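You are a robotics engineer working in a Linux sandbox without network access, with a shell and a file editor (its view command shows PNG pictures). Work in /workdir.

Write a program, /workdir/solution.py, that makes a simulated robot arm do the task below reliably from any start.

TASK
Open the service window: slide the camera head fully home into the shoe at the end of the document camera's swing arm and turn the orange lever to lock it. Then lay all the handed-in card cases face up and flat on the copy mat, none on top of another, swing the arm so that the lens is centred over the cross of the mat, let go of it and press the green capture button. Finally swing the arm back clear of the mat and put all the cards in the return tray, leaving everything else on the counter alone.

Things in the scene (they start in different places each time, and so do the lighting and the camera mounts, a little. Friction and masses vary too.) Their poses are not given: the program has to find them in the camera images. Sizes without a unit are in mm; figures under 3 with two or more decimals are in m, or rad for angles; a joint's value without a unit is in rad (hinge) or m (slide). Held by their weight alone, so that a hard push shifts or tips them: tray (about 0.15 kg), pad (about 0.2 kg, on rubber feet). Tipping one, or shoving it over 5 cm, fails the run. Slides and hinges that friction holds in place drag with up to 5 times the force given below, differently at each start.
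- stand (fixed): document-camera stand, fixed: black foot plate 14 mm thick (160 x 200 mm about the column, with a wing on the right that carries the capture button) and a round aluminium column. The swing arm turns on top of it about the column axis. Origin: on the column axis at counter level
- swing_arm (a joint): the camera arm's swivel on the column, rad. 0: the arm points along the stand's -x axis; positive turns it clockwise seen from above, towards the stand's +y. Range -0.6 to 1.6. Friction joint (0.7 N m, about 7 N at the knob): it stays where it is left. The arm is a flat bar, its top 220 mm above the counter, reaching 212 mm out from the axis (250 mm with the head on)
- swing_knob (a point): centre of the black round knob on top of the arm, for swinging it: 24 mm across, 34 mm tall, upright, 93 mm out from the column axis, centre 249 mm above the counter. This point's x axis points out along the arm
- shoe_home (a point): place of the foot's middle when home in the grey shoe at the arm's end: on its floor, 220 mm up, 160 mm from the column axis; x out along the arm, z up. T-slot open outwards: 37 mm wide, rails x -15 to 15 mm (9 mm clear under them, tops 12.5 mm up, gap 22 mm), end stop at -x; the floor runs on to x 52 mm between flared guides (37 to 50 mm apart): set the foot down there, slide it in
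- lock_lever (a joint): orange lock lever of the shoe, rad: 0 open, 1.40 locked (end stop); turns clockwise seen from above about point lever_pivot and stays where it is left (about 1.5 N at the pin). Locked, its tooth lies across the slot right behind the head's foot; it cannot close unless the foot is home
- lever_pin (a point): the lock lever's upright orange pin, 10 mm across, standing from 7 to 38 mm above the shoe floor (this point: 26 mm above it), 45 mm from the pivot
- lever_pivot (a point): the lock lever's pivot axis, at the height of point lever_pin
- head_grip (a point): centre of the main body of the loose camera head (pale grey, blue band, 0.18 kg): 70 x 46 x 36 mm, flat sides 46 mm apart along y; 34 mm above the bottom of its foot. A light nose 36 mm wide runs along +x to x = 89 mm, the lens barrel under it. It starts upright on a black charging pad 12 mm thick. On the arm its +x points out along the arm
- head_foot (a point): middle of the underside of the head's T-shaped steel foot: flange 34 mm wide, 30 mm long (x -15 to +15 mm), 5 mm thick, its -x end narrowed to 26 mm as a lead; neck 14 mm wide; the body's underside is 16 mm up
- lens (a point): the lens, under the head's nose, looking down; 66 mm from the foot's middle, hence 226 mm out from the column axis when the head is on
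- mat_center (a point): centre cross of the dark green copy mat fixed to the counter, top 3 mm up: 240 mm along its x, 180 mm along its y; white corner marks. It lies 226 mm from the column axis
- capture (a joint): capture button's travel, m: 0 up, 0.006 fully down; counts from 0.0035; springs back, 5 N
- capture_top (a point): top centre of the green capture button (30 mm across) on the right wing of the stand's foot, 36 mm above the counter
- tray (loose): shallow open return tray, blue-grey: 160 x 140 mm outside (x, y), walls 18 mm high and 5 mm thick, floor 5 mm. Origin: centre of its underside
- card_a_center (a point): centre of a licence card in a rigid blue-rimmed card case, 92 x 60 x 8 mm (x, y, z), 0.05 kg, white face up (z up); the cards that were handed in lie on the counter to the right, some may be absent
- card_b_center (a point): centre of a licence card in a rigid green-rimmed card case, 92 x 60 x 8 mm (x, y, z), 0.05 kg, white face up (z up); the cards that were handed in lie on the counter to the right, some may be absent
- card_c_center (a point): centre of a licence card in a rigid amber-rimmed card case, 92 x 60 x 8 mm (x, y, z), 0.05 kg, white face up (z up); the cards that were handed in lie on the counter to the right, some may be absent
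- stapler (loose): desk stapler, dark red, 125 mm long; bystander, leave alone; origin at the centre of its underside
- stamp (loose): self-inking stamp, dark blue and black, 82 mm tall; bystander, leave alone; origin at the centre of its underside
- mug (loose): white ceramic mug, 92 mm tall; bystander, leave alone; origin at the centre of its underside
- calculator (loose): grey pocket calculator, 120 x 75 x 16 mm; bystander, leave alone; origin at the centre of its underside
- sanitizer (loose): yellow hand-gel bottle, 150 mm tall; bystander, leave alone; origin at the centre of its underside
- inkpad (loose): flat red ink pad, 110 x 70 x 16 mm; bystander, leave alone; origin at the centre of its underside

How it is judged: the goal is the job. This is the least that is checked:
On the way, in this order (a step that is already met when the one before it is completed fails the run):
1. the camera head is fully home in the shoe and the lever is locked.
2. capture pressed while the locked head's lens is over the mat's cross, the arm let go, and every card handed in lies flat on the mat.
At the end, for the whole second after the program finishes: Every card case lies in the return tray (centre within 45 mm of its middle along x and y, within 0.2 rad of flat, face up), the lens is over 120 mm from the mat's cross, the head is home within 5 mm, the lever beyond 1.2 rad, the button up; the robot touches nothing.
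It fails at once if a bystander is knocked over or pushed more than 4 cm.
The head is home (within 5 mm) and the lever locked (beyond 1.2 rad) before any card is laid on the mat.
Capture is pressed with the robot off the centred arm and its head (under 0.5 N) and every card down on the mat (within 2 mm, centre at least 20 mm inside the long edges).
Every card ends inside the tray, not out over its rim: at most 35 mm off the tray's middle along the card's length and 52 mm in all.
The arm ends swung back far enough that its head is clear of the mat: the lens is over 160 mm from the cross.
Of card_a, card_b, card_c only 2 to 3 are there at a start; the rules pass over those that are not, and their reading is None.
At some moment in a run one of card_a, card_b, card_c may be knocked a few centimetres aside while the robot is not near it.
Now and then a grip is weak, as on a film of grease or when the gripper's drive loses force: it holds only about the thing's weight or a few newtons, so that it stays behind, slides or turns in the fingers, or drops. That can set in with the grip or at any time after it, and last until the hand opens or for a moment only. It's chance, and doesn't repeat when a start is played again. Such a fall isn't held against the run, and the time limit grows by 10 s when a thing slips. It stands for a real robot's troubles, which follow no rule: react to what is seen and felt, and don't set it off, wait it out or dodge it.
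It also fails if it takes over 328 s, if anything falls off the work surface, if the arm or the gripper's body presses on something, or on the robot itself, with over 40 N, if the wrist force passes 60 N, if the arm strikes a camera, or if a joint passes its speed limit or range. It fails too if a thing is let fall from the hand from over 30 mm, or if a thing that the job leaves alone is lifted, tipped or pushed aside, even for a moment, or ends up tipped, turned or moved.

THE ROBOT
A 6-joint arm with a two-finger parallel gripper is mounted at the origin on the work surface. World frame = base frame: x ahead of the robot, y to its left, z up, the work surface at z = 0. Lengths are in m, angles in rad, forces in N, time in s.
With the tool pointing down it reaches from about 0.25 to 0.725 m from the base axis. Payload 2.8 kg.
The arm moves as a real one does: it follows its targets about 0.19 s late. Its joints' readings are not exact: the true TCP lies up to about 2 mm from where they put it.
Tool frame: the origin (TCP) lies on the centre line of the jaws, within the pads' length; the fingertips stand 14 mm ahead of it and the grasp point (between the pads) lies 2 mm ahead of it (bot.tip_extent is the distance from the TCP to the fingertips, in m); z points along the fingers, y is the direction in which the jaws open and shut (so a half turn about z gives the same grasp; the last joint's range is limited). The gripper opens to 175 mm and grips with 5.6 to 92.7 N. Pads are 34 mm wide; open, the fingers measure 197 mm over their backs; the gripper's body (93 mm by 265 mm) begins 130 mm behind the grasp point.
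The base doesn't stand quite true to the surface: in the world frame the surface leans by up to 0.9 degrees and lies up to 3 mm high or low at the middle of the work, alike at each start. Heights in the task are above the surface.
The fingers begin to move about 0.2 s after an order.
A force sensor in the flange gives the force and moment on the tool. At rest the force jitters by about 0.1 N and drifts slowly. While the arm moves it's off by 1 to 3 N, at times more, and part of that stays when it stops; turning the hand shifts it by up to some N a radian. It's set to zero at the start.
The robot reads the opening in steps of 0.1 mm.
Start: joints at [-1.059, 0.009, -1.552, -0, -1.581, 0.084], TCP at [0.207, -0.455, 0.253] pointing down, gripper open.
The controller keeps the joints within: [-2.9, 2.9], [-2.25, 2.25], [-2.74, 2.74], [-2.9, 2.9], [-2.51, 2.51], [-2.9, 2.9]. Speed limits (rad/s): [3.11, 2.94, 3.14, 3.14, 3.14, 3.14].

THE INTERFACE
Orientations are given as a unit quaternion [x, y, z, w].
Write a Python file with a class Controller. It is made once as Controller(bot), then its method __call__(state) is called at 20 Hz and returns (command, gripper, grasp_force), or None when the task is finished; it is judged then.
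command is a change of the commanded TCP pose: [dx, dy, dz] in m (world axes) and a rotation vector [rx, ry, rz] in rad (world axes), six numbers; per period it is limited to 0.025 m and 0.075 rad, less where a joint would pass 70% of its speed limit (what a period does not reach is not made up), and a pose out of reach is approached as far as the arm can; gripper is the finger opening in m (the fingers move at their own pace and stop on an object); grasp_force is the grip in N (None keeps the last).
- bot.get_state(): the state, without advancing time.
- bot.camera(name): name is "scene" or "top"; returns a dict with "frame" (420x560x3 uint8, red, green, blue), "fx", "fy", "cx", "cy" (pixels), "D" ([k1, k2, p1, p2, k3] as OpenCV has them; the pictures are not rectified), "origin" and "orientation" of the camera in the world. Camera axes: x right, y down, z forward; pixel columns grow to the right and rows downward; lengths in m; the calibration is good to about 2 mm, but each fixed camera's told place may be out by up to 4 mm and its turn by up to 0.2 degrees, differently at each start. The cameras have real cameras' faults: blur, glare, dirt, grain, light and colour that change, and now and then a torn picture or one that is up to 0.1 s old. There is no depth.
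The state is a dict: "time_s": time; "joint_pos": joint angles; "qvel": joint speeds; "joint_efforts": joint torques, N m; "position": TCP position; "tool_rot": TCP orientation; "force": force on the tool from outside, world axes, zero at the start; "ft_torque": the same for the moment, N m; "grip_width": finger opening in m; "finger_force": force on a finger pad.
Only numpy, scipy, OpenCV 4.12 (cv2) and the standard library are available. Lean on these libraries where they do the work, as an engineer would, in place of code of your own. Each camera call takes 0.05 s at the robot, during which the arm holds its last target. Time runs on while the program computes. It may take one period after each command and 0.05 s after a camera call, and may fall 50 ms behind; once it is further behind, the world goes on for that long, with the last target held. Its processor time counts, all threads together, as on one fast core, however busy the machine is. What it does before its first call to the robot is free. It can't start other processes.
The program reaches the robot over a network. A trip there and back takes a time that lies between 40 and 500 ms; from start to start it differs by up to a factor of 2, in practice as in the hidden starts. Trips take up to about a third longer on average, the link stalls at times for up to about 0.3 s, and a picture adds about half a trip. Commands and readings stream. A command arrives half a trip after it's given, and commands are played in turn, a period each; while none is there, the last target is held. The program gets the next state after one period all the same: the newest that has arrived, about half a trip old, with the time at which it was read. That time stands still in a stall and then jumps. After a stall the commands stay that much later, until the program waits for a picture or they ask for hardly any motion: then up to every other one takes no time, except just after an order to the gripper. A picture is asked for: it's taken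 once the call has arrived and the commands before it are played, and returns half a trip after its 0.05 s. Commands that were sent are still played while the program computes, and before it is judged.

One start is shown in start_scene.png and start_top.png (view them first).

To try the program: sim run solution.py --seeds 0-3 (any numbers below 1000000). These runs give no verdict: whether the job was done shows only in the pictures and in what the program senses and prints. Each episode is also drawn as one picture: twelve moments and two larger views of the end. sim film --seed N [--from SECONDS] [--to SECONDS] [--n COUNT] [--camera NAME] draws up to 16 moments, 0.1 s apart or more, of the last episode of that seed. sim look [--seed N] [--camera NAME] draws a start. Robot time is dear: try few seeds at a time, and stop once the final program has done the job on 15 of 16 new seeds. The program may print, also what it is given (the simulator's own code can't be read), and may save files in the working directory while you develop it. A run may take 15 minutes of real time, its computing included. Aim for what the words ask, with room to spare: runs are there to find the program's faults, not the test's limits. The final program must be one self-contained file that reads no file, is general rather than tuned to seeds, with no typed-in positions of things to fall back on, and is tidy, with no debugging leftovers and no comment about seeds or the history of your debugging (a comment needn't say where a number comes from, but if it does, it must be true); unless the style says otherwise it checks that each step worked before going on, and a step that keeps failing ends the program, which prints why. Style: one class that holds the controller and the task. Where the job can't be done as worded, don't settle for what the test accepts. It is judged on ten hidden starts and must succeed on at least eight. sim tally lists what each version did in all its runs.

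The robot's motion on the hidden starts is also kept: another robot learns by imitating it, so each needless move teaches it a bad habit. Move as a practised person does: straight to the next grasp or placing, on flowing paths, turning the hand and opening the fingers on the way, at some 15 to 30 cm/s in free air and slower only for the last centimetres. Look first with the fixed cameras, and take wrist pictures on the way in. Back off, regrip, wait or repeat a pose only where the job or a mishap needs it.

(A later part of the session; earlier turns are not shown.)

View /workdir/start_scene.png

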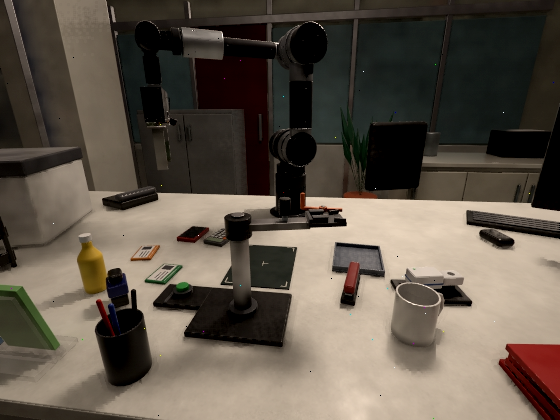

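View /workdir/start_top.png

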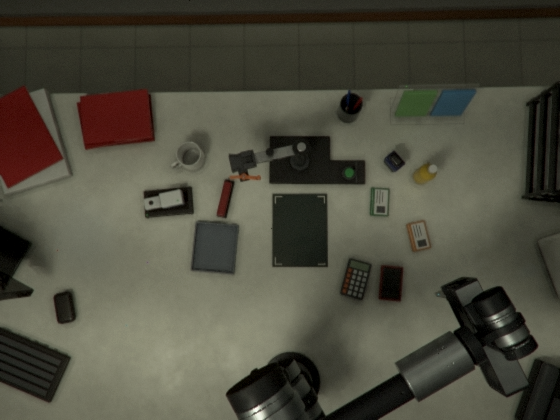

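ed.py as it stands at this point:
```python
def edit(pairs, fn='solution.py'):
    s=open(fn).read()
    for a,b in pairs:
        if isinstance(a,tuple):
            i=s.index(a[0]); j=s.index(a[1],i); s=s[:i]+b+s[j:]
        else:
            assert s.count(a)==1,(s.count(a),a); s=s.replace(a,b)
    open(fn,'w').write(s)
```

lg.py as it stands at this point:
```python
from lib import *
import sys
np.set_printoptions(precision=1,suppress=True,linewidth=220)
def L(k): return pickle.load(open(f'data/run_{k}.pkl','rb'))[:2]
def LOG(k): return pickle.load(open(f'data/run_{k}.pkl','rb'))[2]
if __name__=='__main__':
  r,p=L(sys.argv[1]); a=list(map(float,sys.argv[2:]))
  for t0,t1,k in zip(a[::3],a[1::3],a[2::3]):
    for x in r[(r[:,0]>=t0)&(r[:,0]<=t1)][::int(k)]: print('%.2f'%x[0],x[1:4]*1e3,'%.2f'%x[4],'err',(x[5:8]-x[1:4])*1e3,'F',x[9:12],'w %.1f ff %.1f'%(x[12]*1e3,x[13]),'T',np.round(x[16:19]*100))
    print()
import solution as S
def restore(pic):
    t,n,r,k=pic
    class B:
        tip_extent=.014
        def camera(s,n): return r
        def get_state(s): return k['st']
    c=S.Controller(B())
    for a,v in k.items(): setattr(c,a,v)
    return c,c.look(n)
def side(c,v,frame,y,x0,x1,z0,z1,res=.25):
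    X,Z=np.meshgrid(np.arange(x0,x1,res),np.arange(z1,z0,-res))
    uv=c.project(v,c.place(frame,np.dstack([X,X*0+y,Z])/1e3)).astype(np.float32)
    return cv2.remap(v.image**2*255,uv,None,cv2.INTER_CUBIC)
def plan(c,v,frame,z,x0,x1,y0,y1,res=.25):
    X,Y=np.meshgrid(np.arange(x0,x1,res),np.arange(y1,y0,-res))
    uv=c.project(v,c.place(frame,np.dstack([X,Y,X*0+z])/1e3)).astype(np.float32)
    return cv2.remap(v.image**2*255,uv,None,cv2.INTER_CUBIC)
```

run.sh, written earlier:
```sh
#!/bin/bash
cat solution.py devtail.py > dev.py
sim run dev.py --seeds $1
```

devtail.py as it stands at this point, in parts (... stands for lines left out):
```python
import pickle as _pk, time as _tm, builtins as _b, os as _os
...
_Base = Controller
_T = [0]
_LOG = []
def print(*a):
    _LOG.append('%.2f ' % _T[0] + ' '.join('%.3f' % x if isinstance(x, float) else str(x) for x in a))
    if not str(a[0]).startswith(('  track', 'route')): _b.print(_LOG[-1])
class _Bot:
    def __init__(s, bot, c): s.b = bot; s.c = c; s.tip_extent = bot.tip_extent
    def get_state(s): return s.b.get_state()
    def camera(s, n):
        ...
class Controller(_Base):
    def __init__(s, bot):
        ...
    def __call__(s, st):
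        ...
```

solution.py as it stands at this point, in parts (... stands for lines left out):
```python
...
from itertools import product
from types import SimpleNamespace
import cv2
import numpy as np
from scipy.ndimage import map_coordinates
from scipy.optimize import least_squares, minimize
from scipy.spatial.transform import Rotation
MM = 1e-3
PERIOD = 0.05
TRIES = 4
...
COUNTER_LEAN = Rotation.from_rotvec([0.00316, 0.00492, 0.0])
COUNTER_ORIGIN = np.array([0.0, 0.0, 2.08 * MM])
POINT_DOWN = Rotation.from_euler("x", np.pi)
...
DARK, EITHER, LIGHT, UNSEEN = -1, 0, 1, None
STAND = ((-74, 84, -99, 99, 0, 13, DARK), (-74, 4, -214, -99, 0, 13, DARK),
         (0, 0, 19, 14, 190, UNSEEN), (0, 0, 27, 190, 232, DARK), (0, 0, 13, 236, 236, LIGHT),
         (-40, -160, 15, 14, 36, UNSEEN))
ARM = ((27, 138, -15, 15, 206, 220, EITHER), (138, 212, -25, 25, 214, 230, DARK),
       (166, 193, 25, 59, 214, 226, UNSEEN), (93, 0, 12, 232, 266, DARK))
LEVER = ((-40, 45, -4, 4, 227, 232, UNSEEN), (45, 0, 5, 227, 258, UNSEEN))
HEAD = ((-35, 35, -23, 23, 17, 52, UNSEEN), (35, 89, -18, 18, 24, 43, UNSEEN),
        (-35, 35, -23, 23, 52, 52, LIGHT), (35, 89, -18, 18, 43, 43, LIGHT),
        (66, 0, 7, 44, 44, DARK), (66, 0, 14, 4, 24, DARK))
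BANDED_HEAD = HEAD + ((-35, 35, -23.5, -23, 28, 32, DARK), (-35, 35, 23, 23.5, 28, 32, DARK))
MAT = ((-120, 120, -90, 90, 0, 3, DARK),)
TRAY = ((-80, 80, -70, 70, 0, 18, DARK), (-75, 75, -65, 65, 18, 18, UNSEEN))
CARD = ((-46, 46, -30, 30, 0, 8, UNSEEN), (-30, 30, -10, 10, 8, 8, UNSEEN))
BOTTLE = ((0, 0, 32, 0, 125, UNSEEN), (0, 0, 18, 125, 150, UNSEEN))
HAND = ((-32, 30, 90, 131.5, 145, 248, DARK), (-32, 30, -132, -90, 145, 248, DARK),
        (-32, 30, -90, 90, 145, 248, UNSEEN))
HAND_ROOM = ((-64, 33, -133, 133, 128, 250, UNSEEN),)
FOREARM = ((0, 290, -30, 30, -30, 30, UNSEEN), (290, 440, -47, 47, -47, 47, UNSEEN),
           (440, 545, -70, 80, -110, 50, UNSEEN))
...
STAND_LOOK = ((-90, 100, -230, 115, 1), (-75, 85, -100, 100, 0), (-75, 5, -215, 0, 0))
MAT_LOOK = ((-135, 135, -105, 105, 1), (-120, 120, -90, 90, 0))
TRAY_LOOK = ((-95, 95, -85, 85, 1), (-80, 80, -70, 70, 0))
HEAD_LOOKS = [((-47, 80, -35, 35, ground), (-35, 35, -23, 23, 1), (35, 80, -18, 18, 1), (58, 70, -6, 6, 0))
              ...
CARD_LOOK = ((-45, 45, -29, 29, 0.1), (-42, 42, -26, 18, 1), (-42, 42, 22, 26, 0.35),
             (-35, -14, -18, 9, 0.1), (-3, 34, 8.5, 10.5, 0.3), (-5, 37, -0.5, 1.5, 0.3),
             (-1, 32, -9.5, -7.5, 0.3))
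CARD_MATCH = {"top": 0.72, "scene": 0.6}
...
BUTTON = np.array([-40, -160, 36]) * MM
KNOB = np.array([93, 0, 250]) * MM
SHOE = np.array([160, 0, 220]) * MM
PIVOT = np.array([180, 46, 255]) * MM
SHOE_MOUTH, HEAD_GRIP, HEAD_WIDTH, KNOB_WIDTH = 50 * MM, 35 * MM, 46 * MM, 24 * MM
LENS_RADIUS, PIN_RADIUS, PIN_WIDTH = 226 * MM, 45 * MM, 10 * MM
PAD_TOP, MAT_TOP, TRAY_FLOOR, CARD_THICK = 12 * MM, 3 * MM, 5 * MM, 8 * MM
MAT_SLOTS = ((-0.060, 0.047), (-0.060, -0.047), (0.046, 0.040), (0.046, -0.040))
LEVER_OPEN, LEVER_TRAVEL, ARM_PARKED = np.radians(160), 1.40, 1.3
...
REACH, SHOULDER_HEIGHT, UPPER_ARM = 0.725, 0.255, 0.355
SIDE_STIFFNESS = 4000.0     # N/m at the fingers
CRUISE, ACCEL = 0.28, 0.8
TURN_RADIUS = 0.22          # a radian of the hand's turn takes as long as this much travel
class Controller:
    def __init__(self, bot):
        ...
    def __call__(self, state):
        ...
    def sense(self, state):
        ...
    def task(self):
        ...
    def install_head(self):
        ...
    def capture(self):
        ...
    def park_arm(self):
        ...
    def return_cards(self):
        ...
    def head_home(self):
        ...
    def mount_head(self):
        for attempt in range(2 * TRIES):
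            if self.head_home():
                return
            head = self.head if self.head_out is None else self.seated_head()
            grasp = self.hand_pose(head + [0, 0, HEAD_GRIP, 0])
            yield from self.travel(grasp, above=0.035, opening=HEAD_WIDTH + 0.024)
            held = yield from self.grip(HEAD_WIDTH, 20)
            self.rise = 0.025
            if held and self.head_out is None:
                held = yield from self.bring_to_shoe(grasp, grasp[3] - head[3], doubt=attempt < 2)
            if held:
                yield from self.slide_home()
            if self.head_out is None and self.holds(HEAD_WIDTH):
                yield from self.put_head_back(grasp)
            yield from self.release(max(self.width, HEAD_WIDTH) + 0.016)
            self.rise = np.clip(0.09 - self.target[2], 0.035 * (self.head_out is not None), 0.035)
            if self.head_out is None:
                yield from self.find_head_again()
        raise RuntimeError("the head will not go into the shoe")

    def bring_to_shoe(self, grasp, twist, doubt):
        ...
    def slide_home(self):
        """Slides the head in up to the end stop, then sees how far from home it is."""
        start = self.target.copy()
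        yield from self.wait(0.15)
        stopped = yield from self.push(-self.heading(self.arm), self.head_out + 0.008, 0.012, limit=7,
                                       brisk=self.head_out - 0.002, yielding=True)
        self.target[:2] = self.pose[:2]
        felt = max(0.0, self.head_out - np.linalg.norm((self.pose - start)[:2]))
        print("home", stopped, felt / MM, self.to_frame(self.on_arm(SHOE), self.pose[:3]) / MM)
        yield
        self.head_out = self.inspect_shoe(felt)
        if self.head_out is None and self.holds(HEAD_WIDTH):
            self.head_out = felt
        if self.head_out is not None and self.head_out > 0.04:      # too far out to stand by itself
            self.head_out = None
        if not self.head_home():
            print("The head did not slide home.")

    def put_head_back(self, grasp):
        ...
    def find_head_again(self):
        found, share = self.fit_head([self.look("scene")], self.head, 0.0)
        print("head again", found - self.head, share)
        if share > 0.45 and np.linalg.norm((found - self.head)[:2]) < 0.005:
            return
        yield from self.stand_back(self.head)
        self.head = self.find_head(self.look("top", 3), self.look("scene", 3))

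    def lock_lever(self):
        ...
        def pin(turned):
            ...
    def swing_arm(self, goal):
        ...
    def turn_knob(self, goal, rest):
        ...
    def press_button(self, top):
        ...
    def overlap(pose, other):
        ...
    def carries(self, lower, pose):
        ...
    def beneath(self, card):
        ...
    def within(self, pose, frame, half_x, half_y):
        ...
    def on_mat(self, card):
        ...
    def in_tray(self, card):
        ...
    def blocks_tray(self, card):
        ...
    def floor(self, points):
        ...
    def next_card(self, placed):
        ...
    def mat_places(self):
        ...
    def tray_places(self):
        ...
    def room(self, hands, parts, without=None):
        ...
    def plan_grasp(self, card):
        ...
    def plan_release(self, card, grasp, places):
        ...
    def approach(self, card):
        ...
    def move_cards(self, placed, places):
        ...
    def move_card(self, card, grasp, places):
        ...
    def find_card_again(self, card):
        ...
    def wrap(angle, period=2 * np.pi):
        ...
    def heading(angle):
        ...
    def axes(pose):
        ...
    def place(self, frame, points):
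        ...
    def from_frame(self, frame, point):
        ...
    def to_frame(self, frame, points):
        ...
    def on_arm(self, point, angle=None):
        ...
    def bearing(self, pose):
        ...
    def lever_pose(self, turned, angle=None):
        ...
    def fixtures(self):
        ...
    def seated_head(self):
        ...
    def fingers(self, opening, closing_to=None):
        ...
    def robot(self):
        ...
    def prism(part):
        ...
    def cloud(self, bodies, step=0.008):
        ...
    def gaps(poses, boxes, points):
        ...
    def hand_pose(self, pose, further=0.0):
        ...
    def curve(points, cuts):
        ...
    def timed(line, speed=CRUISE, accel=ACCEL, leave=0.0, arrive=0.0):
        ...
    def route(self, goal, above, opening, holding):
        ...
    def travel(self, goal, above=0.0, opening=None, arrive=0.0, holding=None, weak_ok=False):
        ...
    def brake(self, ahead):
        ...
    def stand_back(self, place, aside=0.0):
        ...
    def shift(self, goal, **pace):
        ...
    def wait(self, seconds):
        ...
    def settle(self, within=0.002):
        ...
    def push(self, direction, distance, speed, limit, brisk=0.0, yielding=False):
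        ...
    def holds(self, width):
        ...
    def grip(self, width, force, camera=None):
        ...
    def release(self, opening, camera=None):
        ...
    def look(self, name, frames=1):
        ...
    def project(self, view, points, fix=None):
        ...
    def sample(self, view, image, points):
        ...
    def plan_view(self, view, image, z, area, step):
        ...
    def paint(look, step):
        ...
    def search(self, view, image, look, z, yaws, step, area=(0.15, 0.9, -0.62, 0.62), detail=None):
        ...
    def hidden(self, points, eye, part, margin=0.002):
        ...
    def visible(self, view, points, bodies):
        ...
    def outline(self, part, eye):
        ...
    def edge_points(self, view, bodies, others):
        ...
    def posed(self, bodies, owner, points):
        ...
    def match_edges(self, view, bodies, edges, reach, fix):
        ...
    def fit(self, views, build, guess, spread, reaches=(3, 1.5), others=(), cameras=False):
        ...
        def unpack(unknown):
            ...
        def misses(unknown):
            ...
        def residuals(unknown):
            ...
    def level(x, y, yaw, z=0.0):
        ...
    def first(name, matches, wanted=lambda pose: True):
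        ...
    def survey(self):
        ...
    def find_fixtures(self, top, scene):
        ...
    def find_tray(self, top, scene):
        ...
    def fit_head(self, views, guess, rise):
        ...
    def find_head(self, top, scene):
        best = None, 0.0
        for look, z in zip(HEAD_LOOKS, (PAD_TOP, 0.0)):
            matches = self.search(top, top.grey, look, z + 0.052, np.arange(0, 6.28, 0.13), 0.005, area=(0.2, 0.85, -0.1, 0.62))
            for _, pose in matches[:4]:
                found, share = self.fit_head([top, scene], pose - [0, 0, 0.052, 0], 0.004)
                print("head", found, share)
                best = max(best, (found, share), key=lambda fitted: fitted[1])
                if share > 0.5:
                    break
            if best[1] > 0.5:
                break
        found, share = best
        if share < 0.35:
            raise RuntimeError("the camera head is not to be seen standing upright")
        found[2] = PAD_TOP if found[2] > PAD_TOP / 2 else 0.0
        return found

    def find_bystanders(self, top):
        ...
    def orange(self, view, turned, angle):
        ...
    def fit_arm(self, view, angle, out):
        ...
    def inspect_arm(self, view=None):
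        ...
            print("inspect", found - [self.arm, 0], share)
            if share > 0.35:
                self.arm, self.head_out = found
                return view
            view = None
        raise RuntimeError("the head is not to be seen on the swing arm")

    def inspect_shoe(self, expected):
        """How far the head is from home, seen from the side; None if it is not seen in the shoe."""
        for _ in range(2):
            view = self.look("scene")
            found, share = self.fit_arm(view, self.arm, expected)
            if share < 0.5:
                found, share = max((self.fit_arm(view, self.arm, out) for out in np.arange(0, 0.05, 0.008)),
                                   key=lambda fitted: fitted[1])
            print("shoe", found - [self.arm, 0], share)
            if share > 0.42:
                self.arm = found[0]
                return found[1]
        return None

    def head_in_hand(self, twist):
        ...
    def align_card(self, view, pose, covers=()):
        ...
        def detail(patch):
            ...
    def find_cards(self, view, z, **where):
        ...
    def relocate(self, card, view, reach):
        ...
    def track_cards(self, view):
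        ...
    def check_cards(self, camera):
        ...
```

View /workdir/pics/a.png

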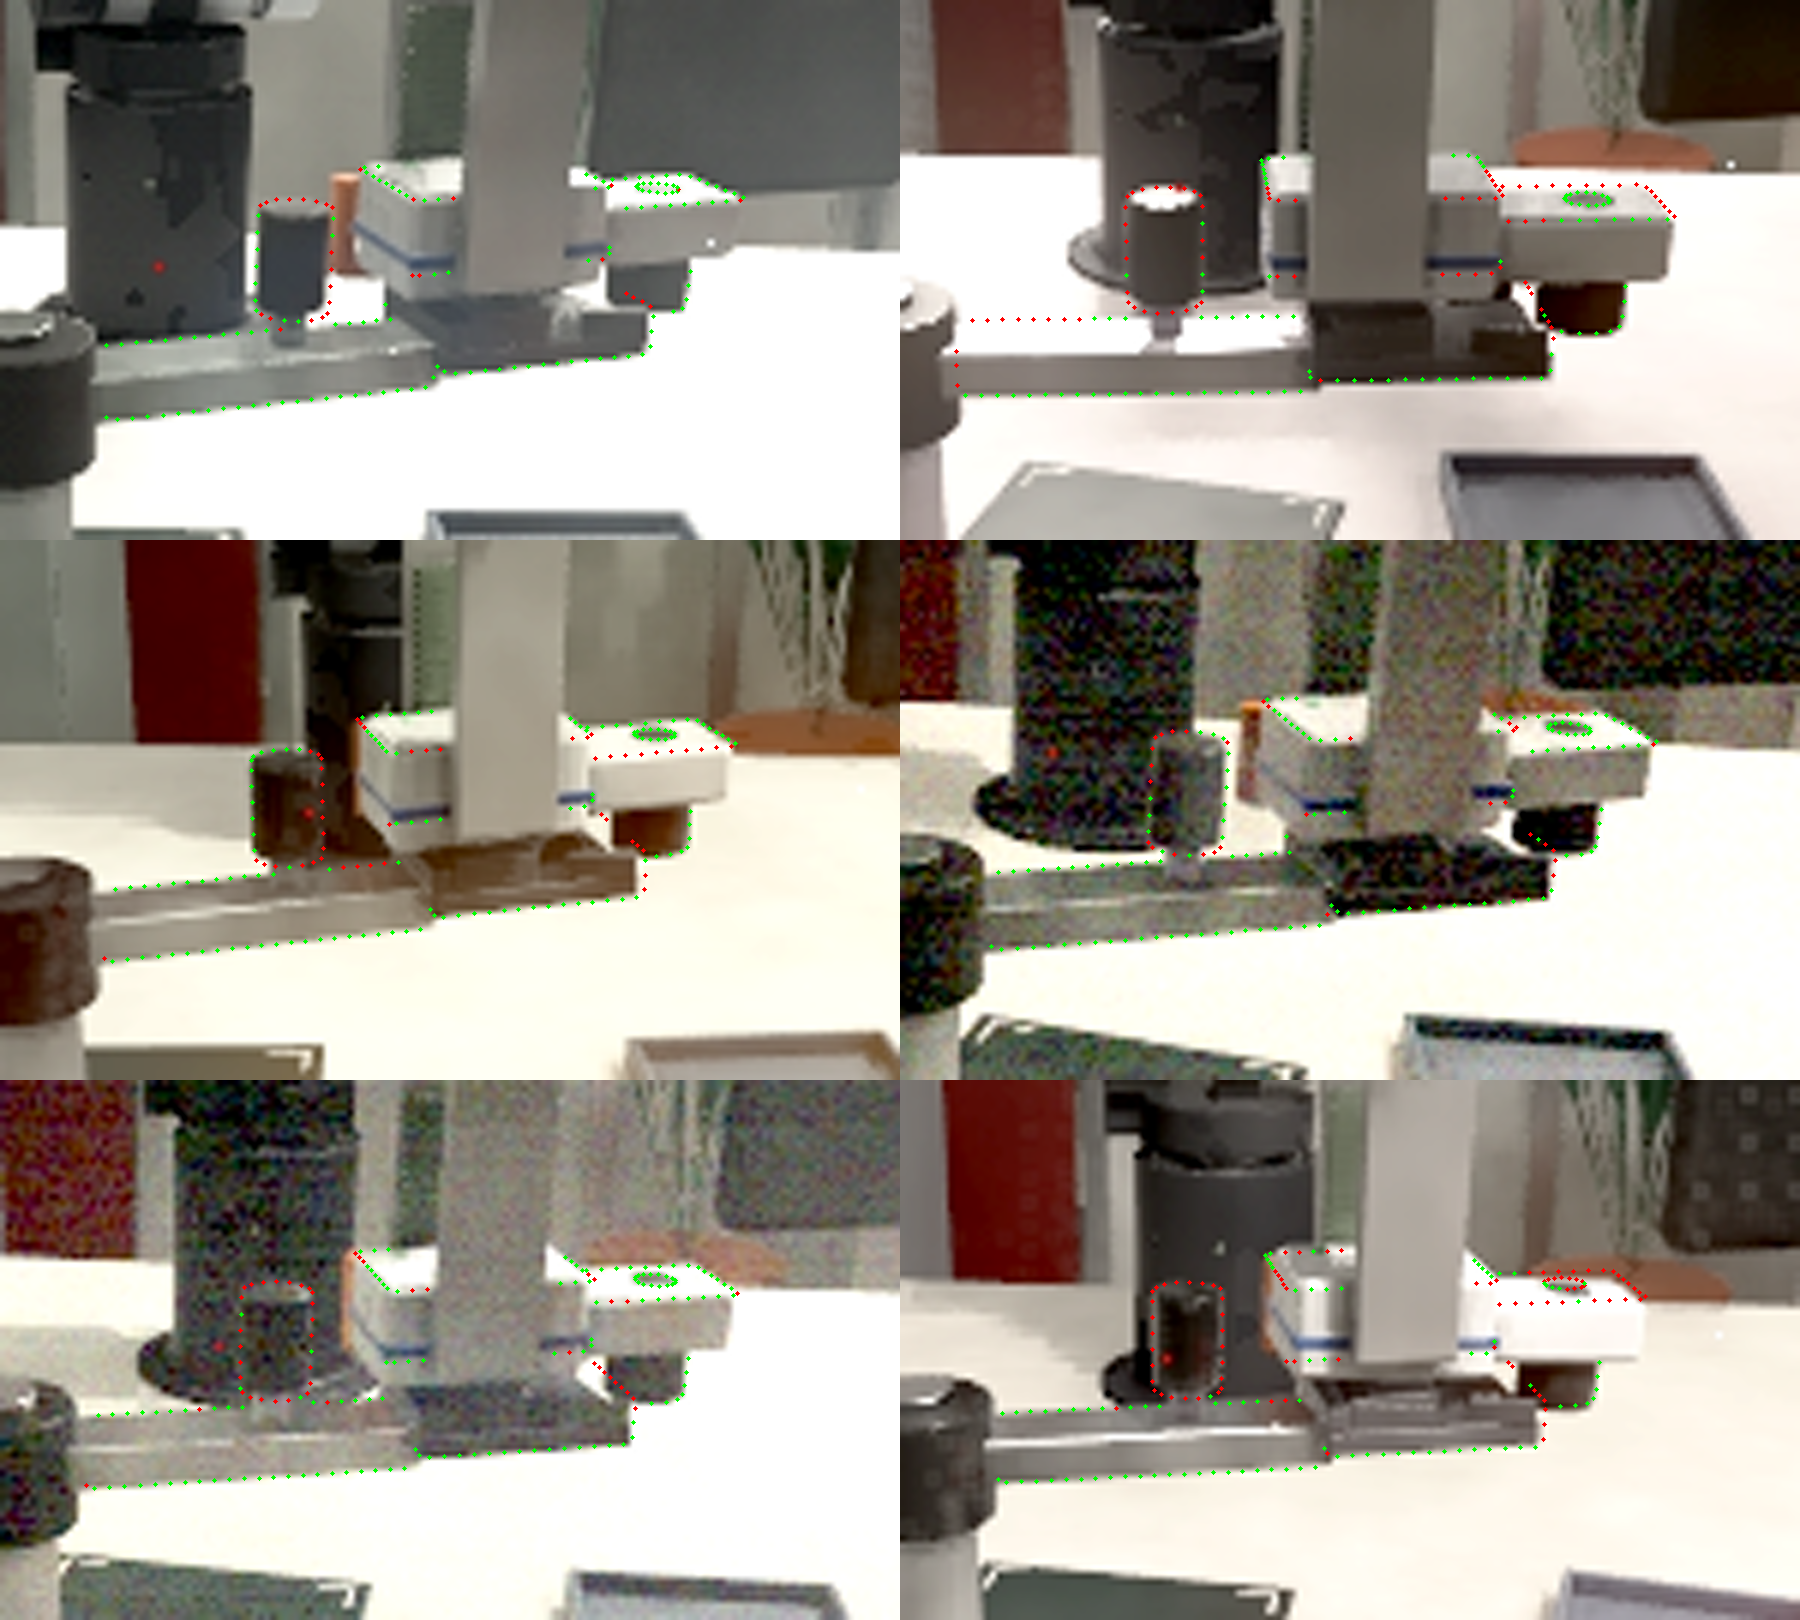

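```bash
cd /workdir; python3 - <<'E'
from ed import edit
edit([
("((-35, 35, -23.5, -23, 28, 32, DARK), (-35, 35, 23, 23.5, 28, 32, DARK))","((-35, 35, -24, -23.5, 28, 32, DARK), (-35, 35, 23.5, 24, 28, 32, DARK))"),
("""        self.head_out = self.inspect_shoe(felt)
        if self.head_out is None and self.holds(HEAD_WIDTH):
            self.head_out = felt
""","""        at_stop = stopped and felt < 0.005
        self.head_out = self.inspect_shoe([0.0] if at_stop else np.arange(0, 0.05, 0.008))
        if self.head_out is None and self.holds(HEAD_WIDTH):
            self.head_out = 0.0 if at_stop else felt
"""),
("""    def inspect_shoe(self, expected):""","""    def inspect_shoe(self, guesses):"""),
("""            found, share = self.fit_arm(view, self.arm, expected)
            if share < 0.5:
                found, share = max((self.fit_arm(view, self.arm, out) for out in np.arange(0, 0.05, 0.008)),
                                   key=lambda fitted: fitted[1])
""","""            found, share = max((self.fit_arm(view, self.arm, out) for out in guesses), key=lambda fitted: fitted[1])
"""),
("""                yield from self.slide_home()
            if self.head_out is None and""","""                yield from self.slide_home()
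            else:
                self.head_out = None
            if self.head_out is None and"""),
("if share > 0.45 and np.linalg.norm((found - self.head)[:2]) < 0.005","if share > 0.43 and np.linalg.norm((found - self.head)[:2]) < 0.005"),
("        if share < 0.35:\n            raise RuntimeError(\"the camera head","        if share < 0.38:\n            raise RuntimeError(\"the camera head"),
])
d=open('devtail.py').read().replace("('  track', 'route')","('  track', 'route', 'card grip', 'survey', 'swung', 'knob', 'lever seen', 'inspect')")
open('devtail.py','w').write(d)
E
./run.sh 6-11
```

```text
seed 6: ran (70.08 s, 0.68 s of it while the program computed)
  peaks (forces smoothed over 0.04 s; joint_speed as a share of its limit): {'wrist_N': 19.85, 'joint_speed': 0.38}
  printed:
    0.00 head [0.575 0.353 0.013 1.09 ] 0.563
    8.65 in hand 1.480 0.346 0.023 0.900
    9.80 floor True [ 0.069 -0.101  1.203  0.081]
    11.90 home True 0.000 [-2.324  0.186 35.893]
    11.95 shoe [-0.001 -0.002] 0.660
    16.18 lever True 3.430 1.209
    22.77 A card has been moved.
    22.77   moved 1 [ -4.644  45.542   0.    135.051]
    42.65 lens -2.703
    44.14 button 4.882 4.466
    68.43 Done: the cards are captured and lie in the tray.
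    log 418622
seed 7: ran (82.54 s, 0.69 s of it while the program computed)
  peaks (forces smoothed over 0.04 s; joint_speed as a share of its limit): {'wrist_N': 15.78, 'joint_speed': 0.4}
  printed:
    0.00 head [0.584 0.359 0.011 1.493] 0.528
    9.04 in hand -0.214 -1.347 0.003 0.705
    10.38 floor True [ 0.155 -0.361 -0.657  0.011]
    12.68 home True 0.000 [-0.807 -0.097 36.552]
    12.72 shoe [ 0.004 -0.001] 0.481
    17.14 lever True 4.442 0.089
    38.49 A card has been moved.
    38.49   moved 1 [-47.761 -24.349  -0.     17.21 ]
    38.49 lens -0.312
    38.49 A card has left its place on the mat.
    61.17 lens -1.190
    62.68 button 4.879 5.066
    81.10 Done: the cards are captured and lie in the tray.
    log 379686
seed 8: ran (70.47 s, 0.66 s of it while the program computed)
  peaks (forces smoothed over 0.04 s; joint_speed as a share of its limit): {'wrist_N': 19.08, 'joint_speed': 0.36}
  printed:
    0.00 head [0.58  0.348 0.011 1.262] 0.667
    9.19 in hand -0.243 -4.284 0.072 0.750
    9.19 The head has shifted in the fingers.
    13.64 head again [ 0.002 -0.002  0.    -0.057] 0.500
    16.59 in hand -0.302 -0.428 0.013 0.762
    18.14 floor True [ 0.175 -0.433 -0.515 -0.004]
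    20.29 home True 0.000 [-0.322  0.707 34.91 ]
    20.34 shoe [-0.016 -0.003] 0.773
    24.60 lever True 1.553 2.254
    24.65 A card has been moved.
    24.65   moved 1 [ 5.831 58.121  0.    64.864]
    35.59 The card slipped out of the hand. [ 0.486 -0.346  0.046  0.162] [ 0.479 -0.317  0.054  0.155]
    36.04 stayed? 0.646 1.000 [-2.015  1.001  0.    -4.424]
    48.94 lens 1.133
    50.31 button 4.825 5.123
    68.95 Done: the cards are captured and lie in the tray.
    log 410474
seed 9: ran (58.78 s, 0.77 s of it while the program computed)
  peaks (forces smoothed over 0.04 s; joint_speed as a share of its limit): {'wrist_N': 18.68, 'joint_speed': 0.36}
  printed:
    0.00 head [0.582 0.378 0.013 1.15 ] 0.626
    8.84 in hand -0.994 -0.440 0.019 0.929
    10.07 floor True [ 0.28  -1.012  0.437 -1.101]
    12.22 home True 0.000 [-0.477  0.162 36.338]
    12.28 shoe [ 0.003 -0.001] 0.744
    16.51 lever True 4.972 0.744
    36.29 lens -2.118
    37.75 button 4.839 3.850
    43.43 A card has been moved.
    43.43   moved 0 [-54.99   47.842  -0.     -6.995]
    57.27 Done: the cards are captured and lie in the tray.
    log 389146
seed 10: ran (70.89 s, 0.62 s of it while the program computed)
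  peaks (forces smoothed over 0.04 s; joint_speed as a share of its limit): {'wrist_N': 21.56, 'joint_speed': 0.37}
  printed:
    0.00 head [0.593 0.396 0.013 1.511] 0.639
    9.06 in hand -0.933 -0.205 0.017 0.844
    10.28 floor True [ 0.273 -0.968  0.593 -0.89 ]
    12.33 home True 0.000 [ 0.254  0.008 36.386]
    12.38 shoe [ 0.005 -0.   ] 0.690
    16.77 lever True 6.092 0.893
    19.56 A card has been moved.
    19.56   moved 1 [ 22.637  -6.325   0.    201.776]
    43.98 lens -1.729
    45.34 button 4.798 4.257
    69.43 Done: the cards are captured and lie in the tray.
    log 416799
seed 11: ran (76.34 s, 0.61 s of it while the program computed)
  peaks (forces smoothed over 0.04 s; joint_speed as a share of its limit): {'wrist_N': 15.8, 'joint_speed': 0.38}
  printed:
    0.00 head [0.59  0.359 0.012 1.688] 0.575
    8.48 in hand 0.789 0.818 0.020 0.804
    9.57 floor True [ 0.165 -0.309  1.651  0.025]
    11.62 home True 0.000 [-1.899 -0.164 36.109]
    11.68 shoe [ 0.    -0.001] 0.572
    15.84 lever True 4.377 0.044
    37.12 A card has been moved.
    37.12   moved 0 [48.782 13.272 -0.    -2.994]
    37.12 lens 1.674
    37.12 A card has left its place on the mat.
    56.16 lens 2.139
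    57.48 button 4.877 4.451
    74.92 Done: the cards are captured and lie in the tray.
    log 388130
seed 6 drawn, picture: /workdir/pics/film_32_6.png
seed 7 drawn, picture: /workdir/pics/film_32_7.png
seed 8 drawn, picture: /workdir/pics/film_32_8.png
seed 9 drawn, picture: /workdir/pics/film_32_9.png
seed 10 drawn, picture: /workdir/pics/film_32_10.png
seed 11 drawn, picture: /workdir/pics/film_32_11.png
6 run
```

View /workdir/pics/film_32_7.png

```bash
cd /workdir; cat > t7.py <<'E'
from lg import *
import sys
ks=sys.argv[1:]
rows=[]
for k in ks:
    r,p=L(k); lg_=LOG(k)
    tb=[float(l.split()[0]) for l in lg_ if ' lens ' in l and 'The' not in l][-1]
    a=[q for q in p if q[1]=='top' and abs(q[0]-tb)<.01][-1]; b=[q for q in p if q[1]=='top'][-1]
    rows.append(np.hstack([show(a[2]['frame'],None,(230,120,370,280),2.5),show(b[2]['frame'],None,(160,120,340,280),2.5)]))
while len(rows)%2: rows.append(0*rows[0])
cv2.imwrite('pics/a.png',np.vstack([np.hstack(rows[i:i+2]) for i in range(0,len(rows),2)])[...,::-1])
r,p=L(ks[0])
im=np.full((900,1800,3),255,np.uint8)
def pl(x,y,c):
    cv2.polylines(im,[np.c_[x,y].astype(np.int32)],False,c,1,cv2.LINE_AA)
    
pl(500-r[:,2]*1000,560-r[:,1]*700,(255,0,0)); pl(1400-r[:,2]*800,450-r[:,3]*1200,(0,0,255))
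u,i=np.unique(r[:,0],return_index=True); r=r[i]
v=np.linalg.norm(np.diff(r[:,1:4],axis=0),axis=1)/np.diff(r[:,0])
pl(r[1:,0]*25,880-v*1000,(0,0,0))
for s in (0,.1,.2,.3): cv2.line(im,(0,int(880-s*1000)),(1800,int(880-s*1000)),(200,200,200))
cv2.imwrite('pics/b.png',im)
E
python3 t7.py 418622 379686 410474 389146 416799 388130
```

View /workdir/pics/a.png

View /workdir/pics/b.png

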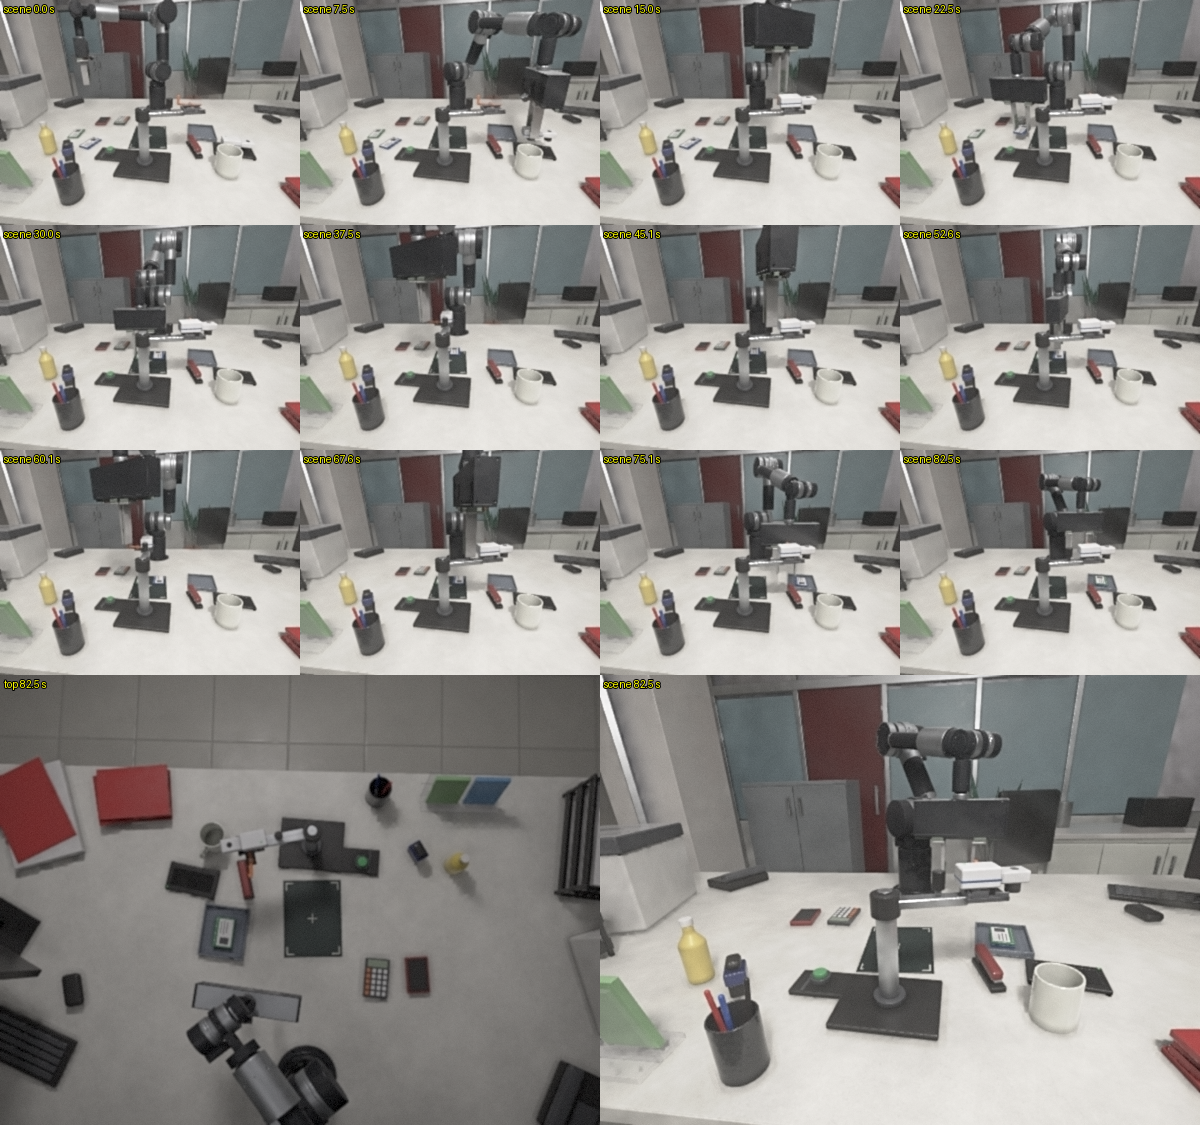

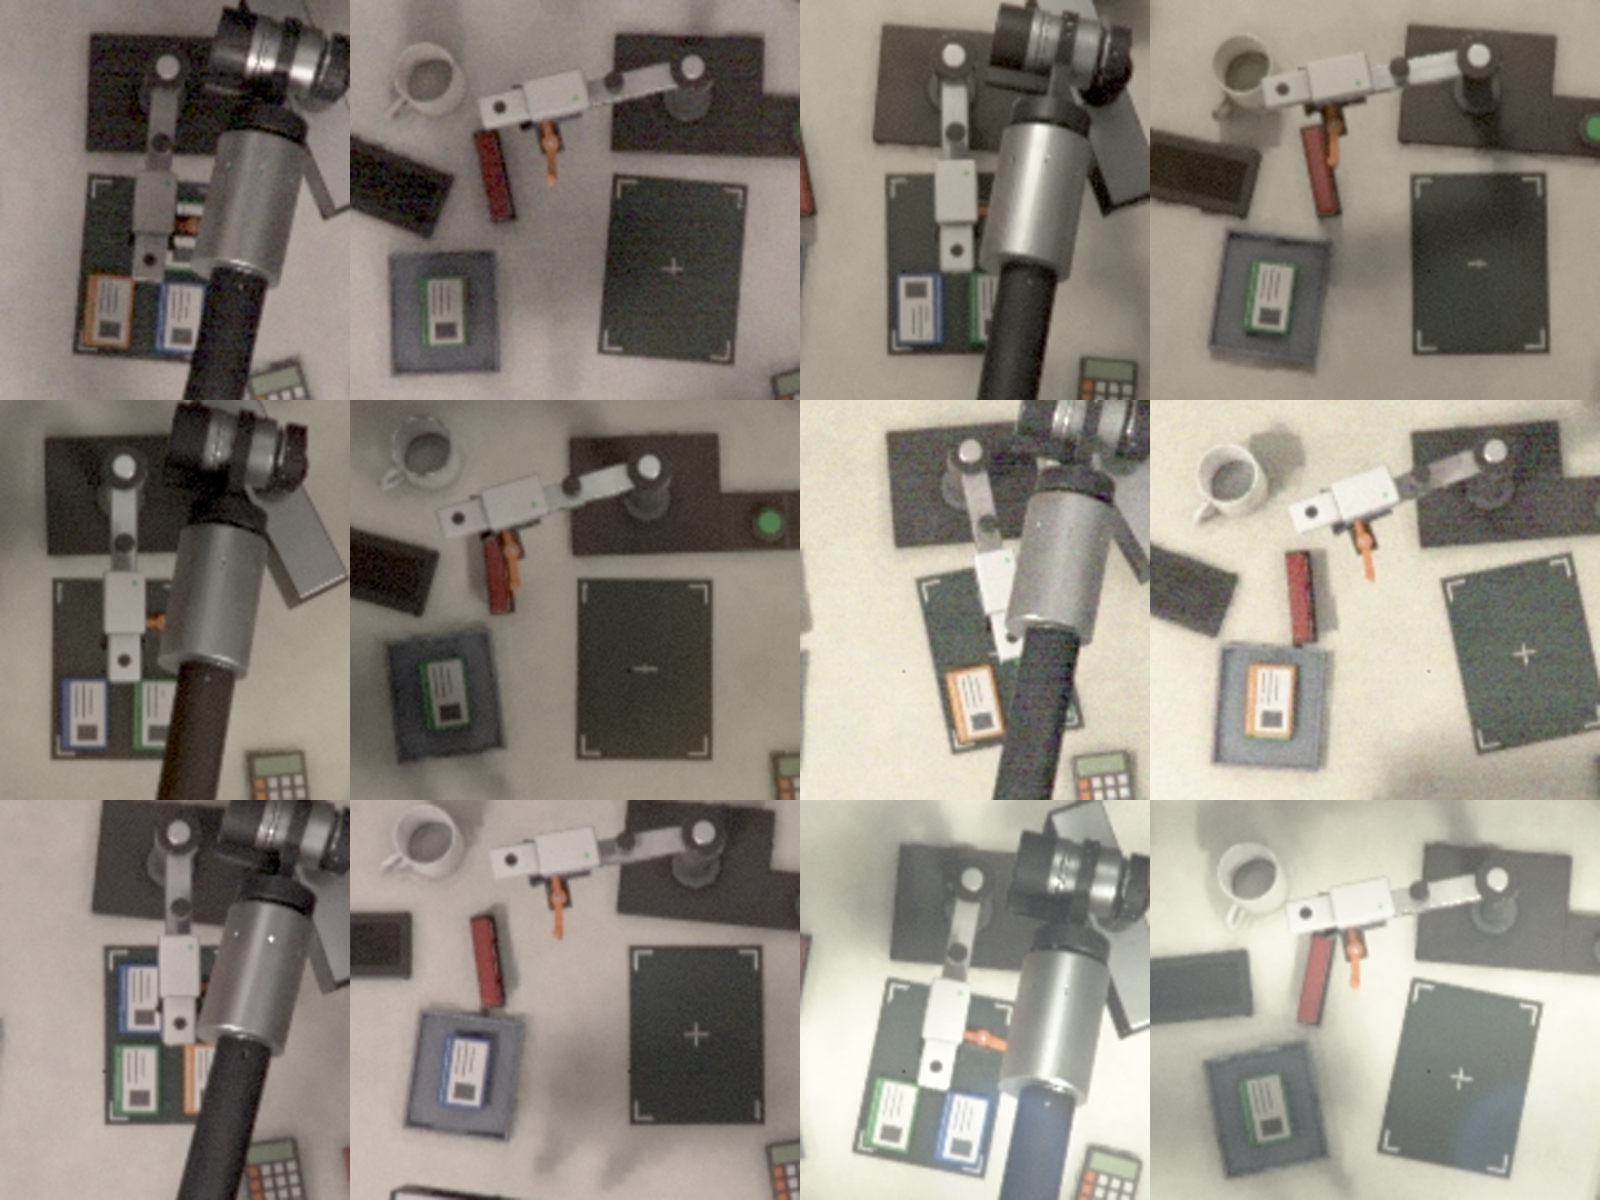

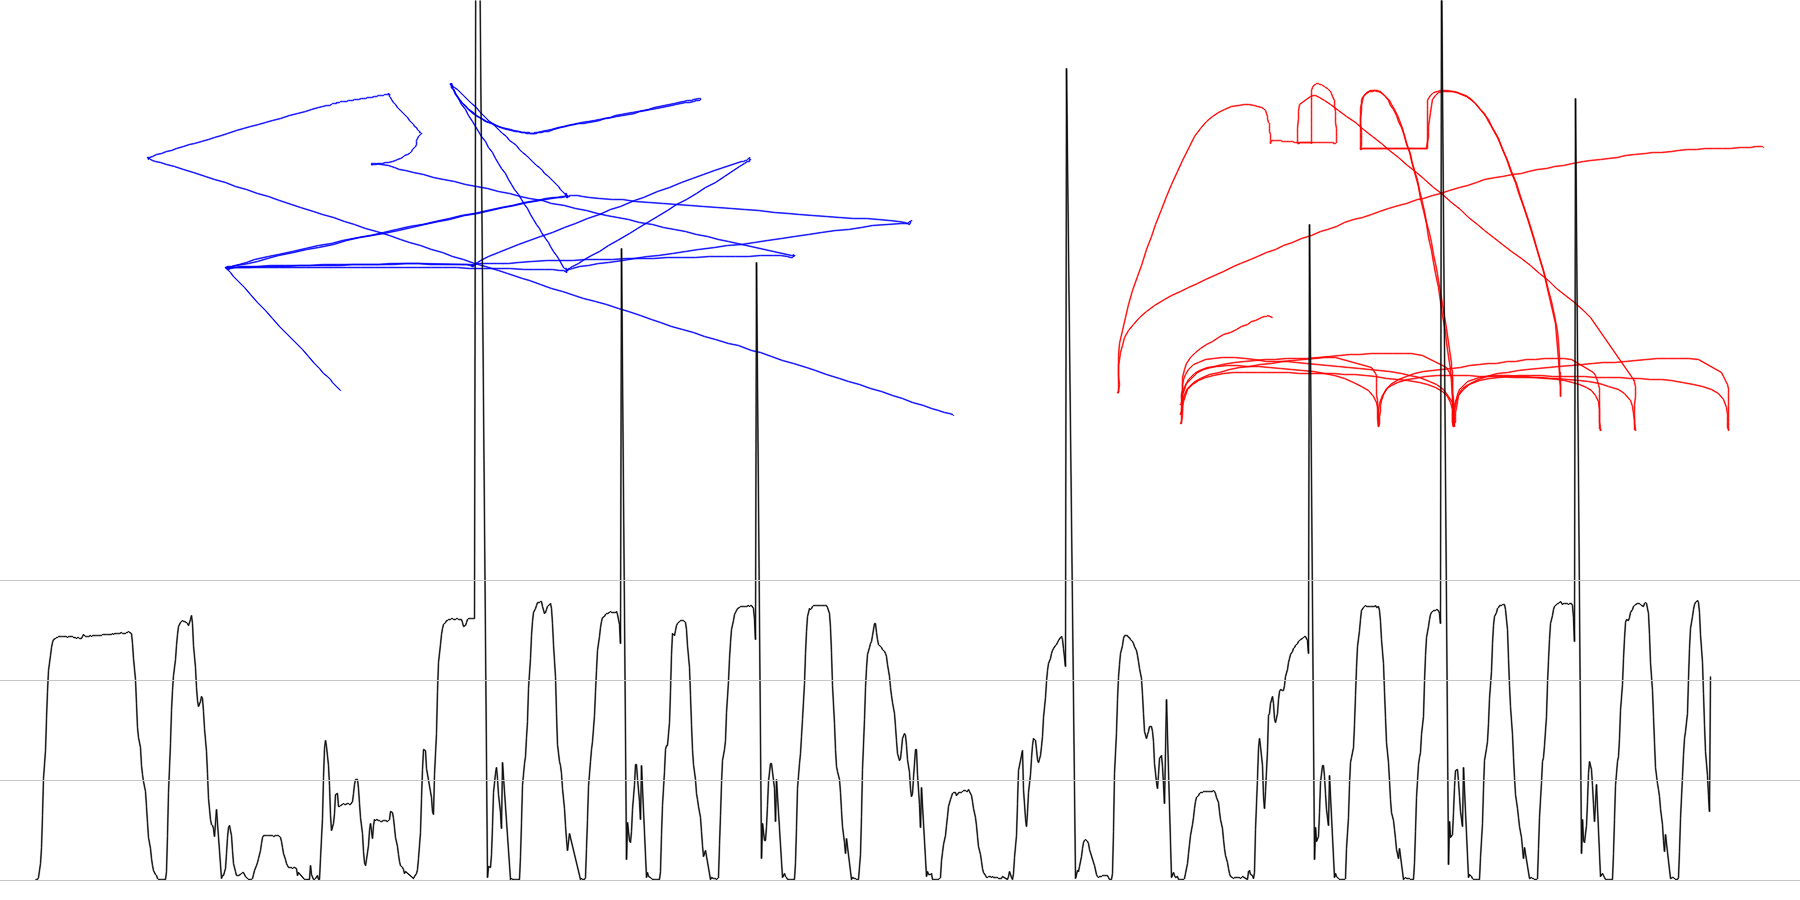

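```bash
cd /workdir; cat > t8.py <<'E'
from lg import *
import glob,re
pts=[]
for f in sorted(glob.glob('data/run_*')):
    k=f[9:-4]; G=LOG(k)
    tb=[l.split()[0] for l in G if ' lens ' in l and 'The' not in l][-1]
    print(k,[' '.join(l.split()[2:6]) for l in G if l.startswith(tb) and 'track' in l])
    for l in G:
        w=l.split()
        if 'track' in l and float(w[5])>=.3: pts.append((w[2]=='top',float(w[5]),float(w[4]),k,w[0]))
for top in (1,0):
    for lo,hi in ((.3,.4),(.4,.5),(.5,.6),(.6,.8),(.8,1.1)):
        a=sorted((p[2],p[3],p[4]) for p in pts if p[0]==top and lo<=p[1]<hi); print(top,lo,len(a),np.median([x[0] for x in a]) if a else '',[x for x in a if x[0]<.7][:14])
E
python3 t8.py; python3 lg.py 410474 6 9.3 2 | cut -c1-110
```

```text
379686 ['scene 0 0.000 0.090', 'scene 1 0.870 1.000', 'top 0 0.920 0.450', 'top 1 0.940 1.000']
380180 ['scene 0 0.840 1.000', 'scene 1 0.850 0.330', 'scene 2 0.100 0.440', 'top 0 0.950 1.000', 'top 1 0.920 0.420', 'top 2 0.000 0.280']
382328 ['scene 1 0.860 1.000', 'scene 0 0.810 1.000', 'scene 2 0.870 0.800', 'top 1 0.940 1.000', 'top 0 0.930 1.000', 'top 2 0.820 0.550']
388130 ['scene 1 0.840 1.000', 'scene 0 0.880 1.000', 'top 1 0.930 1.000', 'top 0 0.940 1.000']
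389146 ['scene 0 0.890 1.000', 'scene 1 0.000 0.120', 'top 0 0.940 1.000', 'top 1 0.000 0.000']
389718 ['scene 0 0.830 1.000', 'scene 2 0.000 0.250', 'scene 1 0.920 1.000', 'top 0 0.930 1.000', 'top 2 0.000 0.140', 'top 1 0.920 0.940']
390859 ['scene 0 0.870 1.000', 'scene 1 0.860 0.940', 'top 0 0.940 1.000', 'top 1 0.940 1.000']
395980 ['scene 1 0.880 1.000', 'scene 0 0.840 0.800', 'top 1 0.910 1.000', 'top 0 0.940 0.970']
404027 ['scene 2 0.840 0.880', 'scene 0 0.890 1.000', 'scene 1 0.880 0.430', 'top 2 0.930 0.930', 'top 0 0.930 1.000', 'top 1 0.860 0.380']
410474 ['scene 0 0.840 1.000', 'scene 1 0.000 0.040', 'top 0 0.920 1.000', 'top 1 0.910 0.710']
416799 ['scene 1 0.840 1.000', 'scene 2 0.850 0.580', 'scene 0 0.900 1.000', 'top 1 0.940 1.000', 'top 2 0.920 0.390', 'top 0 0.930 0.870']
418622 ['scene 2 0.850 1.000', 'scene 1 0.830 0.860', 'scene 0 0.920 0.410', 'top 2 0.920 1.000', 'top 1 0.930 0.870', 'top 0 0.810 0.370']
1 0.3 13 0.93 []
1 0.4 9 0.92 []
1 0.5 9 0.93 []
1 0.6 14 0.935 []
1 0.8 255 0.93 [(0.11, '380180', '51.39'), (0.11, '418622', '22.77'), (0.12, '380180', '51.39'), (0.13, '418622', '22.77'), (0.16, '389146', '43.43'), (0.2, '389146', '43.43'), (0.23, '389718', '60.22'), (0.24, '389718', '60.22'), (0.28, '410474', '24.65'), (0.29, '410474', '24.65')]
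0 0.3 7 0.87 []
0 0.4 9 0.9 [(0.1, '380180', '44.48')]
0 0.5 7 0.82 [(0.45, '382328', '25.14')]
0 0.6 3 0.83 []
0 0.8 215 0.84 [(0.14, '379686', '38.49'), (0.15, '379686', '38.49'), (0.16, '388130', '37.12'), (0.17, '388130', '37.12'), (0.19, '404027', '39.24'), (0.21, '404027', '39.24'), (0.34, '416799', '19.56'), (0.36, '416799', '19.56'), (0.56, '410474', '27.75'), (0.63, '410474', '33.83'), (0.65, '410474', '0.00'), (0.67, '410474', '36.77'), (0.68, '410474', '27.75')]
6.04 [580.2 346.9  77.2] 1.26 err [  0.1   1.4 -30.2] F [ 6.7  4.6 -1.1] w 70.0 ff 0.0 T [ 1. -0.  1.]
6.14 [580.  347.2  64.8] 1.26 err [  0.3   1.2 -17.8] F [ 7.3  4.8 -0.8] w 70.0 ff 0.0 T [-1.  1.  2.]
6.24 [580.3 347.5  57.2] 1.26 err [ -0.    0.8 -10.2] F [7.2 5.4 0. ] w 70.0 ff 0.0 T [0. 1. 1.]
6.34 [580.5 347.8  52.6] 1.26 err [-0.2  0.5 -5.6] F [7.9 6.2 0.2] w 70.0 ff 0.0 T [-0.  0. -0.]
6.44 [580.6 348.   50. ] 1.26 err [-0.3  0.3 -3. ] F [7.6 5.1 0. ] w 70.0 ff 0.0 T [-0.  0.  1.]
6.54 [580.6 348.1  48.8] 1.26 err [-0.3  0.3 -1.8] F [7.6 5.  0.1] w 70.0 ff 0.0 T [-1.  0.  1.]
6.64 [580.6 348.1  48.3] 1.26 err [-0.3  0.2 -1.3] F [7.5 5.  0.4] w 68.1 ff 0.0 T [-1. -0.  1.]
6.74 [580.5 348.1  48.1] 1.26 err [-0.2  0.2 -1.1] F [7.8 5.7 2.2] w 48.6 ff 3.3 T [55. 96.  9.]
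6.84 [580.5 348.2  48. ] 1.26 err [-0.2  0.1  0.4] F [7.5 4.4 2.2] w 46.0 ff 19.9 T [-21.   4.   2.]
6.94 [580.5 348.2  48.1] 1.26 err [-0.2  0.1  7.8] F [7.7 4.2 2.3] w 46.0 ff 19.9 T [-24.   2.   2.]
7.04 [580.5 348.2  48.1] 1.26 err [-0.2  0.1 23.2] F [7.6 4.2 2.5] w 46.0 ff 19.9 T [-24.   3.   2.]
7.14 [580.5 348.2  48. ] 1.26 err [ 0.2 -2.3 40.2] F [7.2 4.2 4.7] w 46.0 ff 19.9 T [-24.   8.   2.]
7.24 [580.3 348.1  48.1] 1.26 err [ 1.5 -8.8 62.8] F [ 8.5  5.7 -2.6] w 46.0 ff 19.9 T [ 11. -13.   0.]
7.34 [578.  346.6  53.3] 1.26 err [  5.1 -16.1  82. ] F [ 7.2  4.9 -5.2] w 46.0 ff 19.9 T [-4.  7.  1.]
7.44 [578.7 347.2  68.3] 1.27 err [  5.8 -26.1  90.8] F [ 6.7  5.3 -3.7] w 46.0 ff 19.9 T [ 2. -4.  0.]
7.54 [579.5 346.4  88.1] 1.29 err [  6.7 -35.1  94.4] F [ 8.   6.5 -1.7] w 46.0 ff 19.9 T [11.  1. -0.]
7.64 [580.6 341.2 110.2] 1.32 err [  7.2 -40.2  95.2] F [ 7.   7.  -2.7] w 46.0 ff 18.5 T [ 9. -1.  3.]
7.74 [582.2 333.4 133.6] 1.36 err [  7.4 -43.5  94. ] F [ 7.9  6.5 -1.6] w 46.0 ff 20.0 T [ 2. -0.  1.]
7.84 [583.8 324.4 157.3] 1.40 err [  7.6 -46.7  91. ] F [ 6.1  7.2 -1.9] w 46.0 ff 20.0 T [-1.  0.  1.]
7.94 [585.5 314.7 180.7] 1.45 err [  7.8 -48.6  83.5] F [ 6.8  5.3 -2.9] w 46.0 ff 20.0 T [ 1. -1.  2.]
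8.04 [587.3 304.4 203.6] 1.50 err [  7.7 -49.1  71.3] F [ 7.3  7.1 -2.7] w 46.0 ff 20.0 T [ 0. -1.  2.]
8.14 [589.1 293.3 225.5] 1.56 err [  7.6 -48.5  55.2] F [ 5.8  7.  -1.8] w 46.0 ff 20.0 T [ 1. -1.  2.]
8.23 [591.  282.6 243.9] 1.61 err [  7.9 -51.7  40.1] F [ 5.6  6.8 -0.4] w 46.0 ff 20.0 T [-2. -0.  3.]
8.34 [593.1 270.2 261.3] 1.67 err [  8.1 -53.8  23.9] F [ 7.5  7.4 -1.2] w 46.0 ff 20.0 T [-3. -0.  3.]
8.44 [594.8 259.1 272.4] 1.73 err [  7.8 -52.2  11. ] F [ 6.3  8.1 -1.5] w 46.0 ff 20.0 T [-1. -1.  4.]
8.54 [596.5 247.6 279.1] 1.79 err [  7.  -45.8   0.4] F [ 6.1  9.2 -1.3] w 46.0 ff 20.0 T [4. 1. 4.]
8.64 [599.1 234.6 284.1] 1.86 err [  4.6 -34.8  -8.8] F [ 5.7  8.4 -0.8] w 46.0 ff 20.0 T [-2. -1.  6.]
8.74 [601.7 222.  286.6] 1.92 err [  2.2 -22.7 -14.1] F [ 5.5  8.8 -1. ] w 46.0 ff 20.0 T [-9. -6.  5.]
8.83 [601.7 212.5 285.6] 1.96 err [  2.2 -13.3 -14.6] F [ 4.8  7.8 -2.2] w 46.0 ff 20.0 T [-15.   5.   6.]
8.94 [602.2 205.8 282.2] 1.99 err [  1.7  -6.6 -11.2] F [ 6.   7.9 -1.7] w 46.0 ff 20.0 T [-10.  -1.   8.]
9.04 [602.8 202.8 278.2] 2.00 err [ 1.  -3.6 -7.2] F [ 6.2  8.2 -1.8] w 46.0 ff 20.0 T [-5. -2.  7.]
9.14 [603.1 201.1 274.7] 2.01 err [ 0.7 -2.  -3.7] F [ 5.8  7.8 -1.6] w 46.0 ff 20.0 T [-3. -0.  7.]
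```

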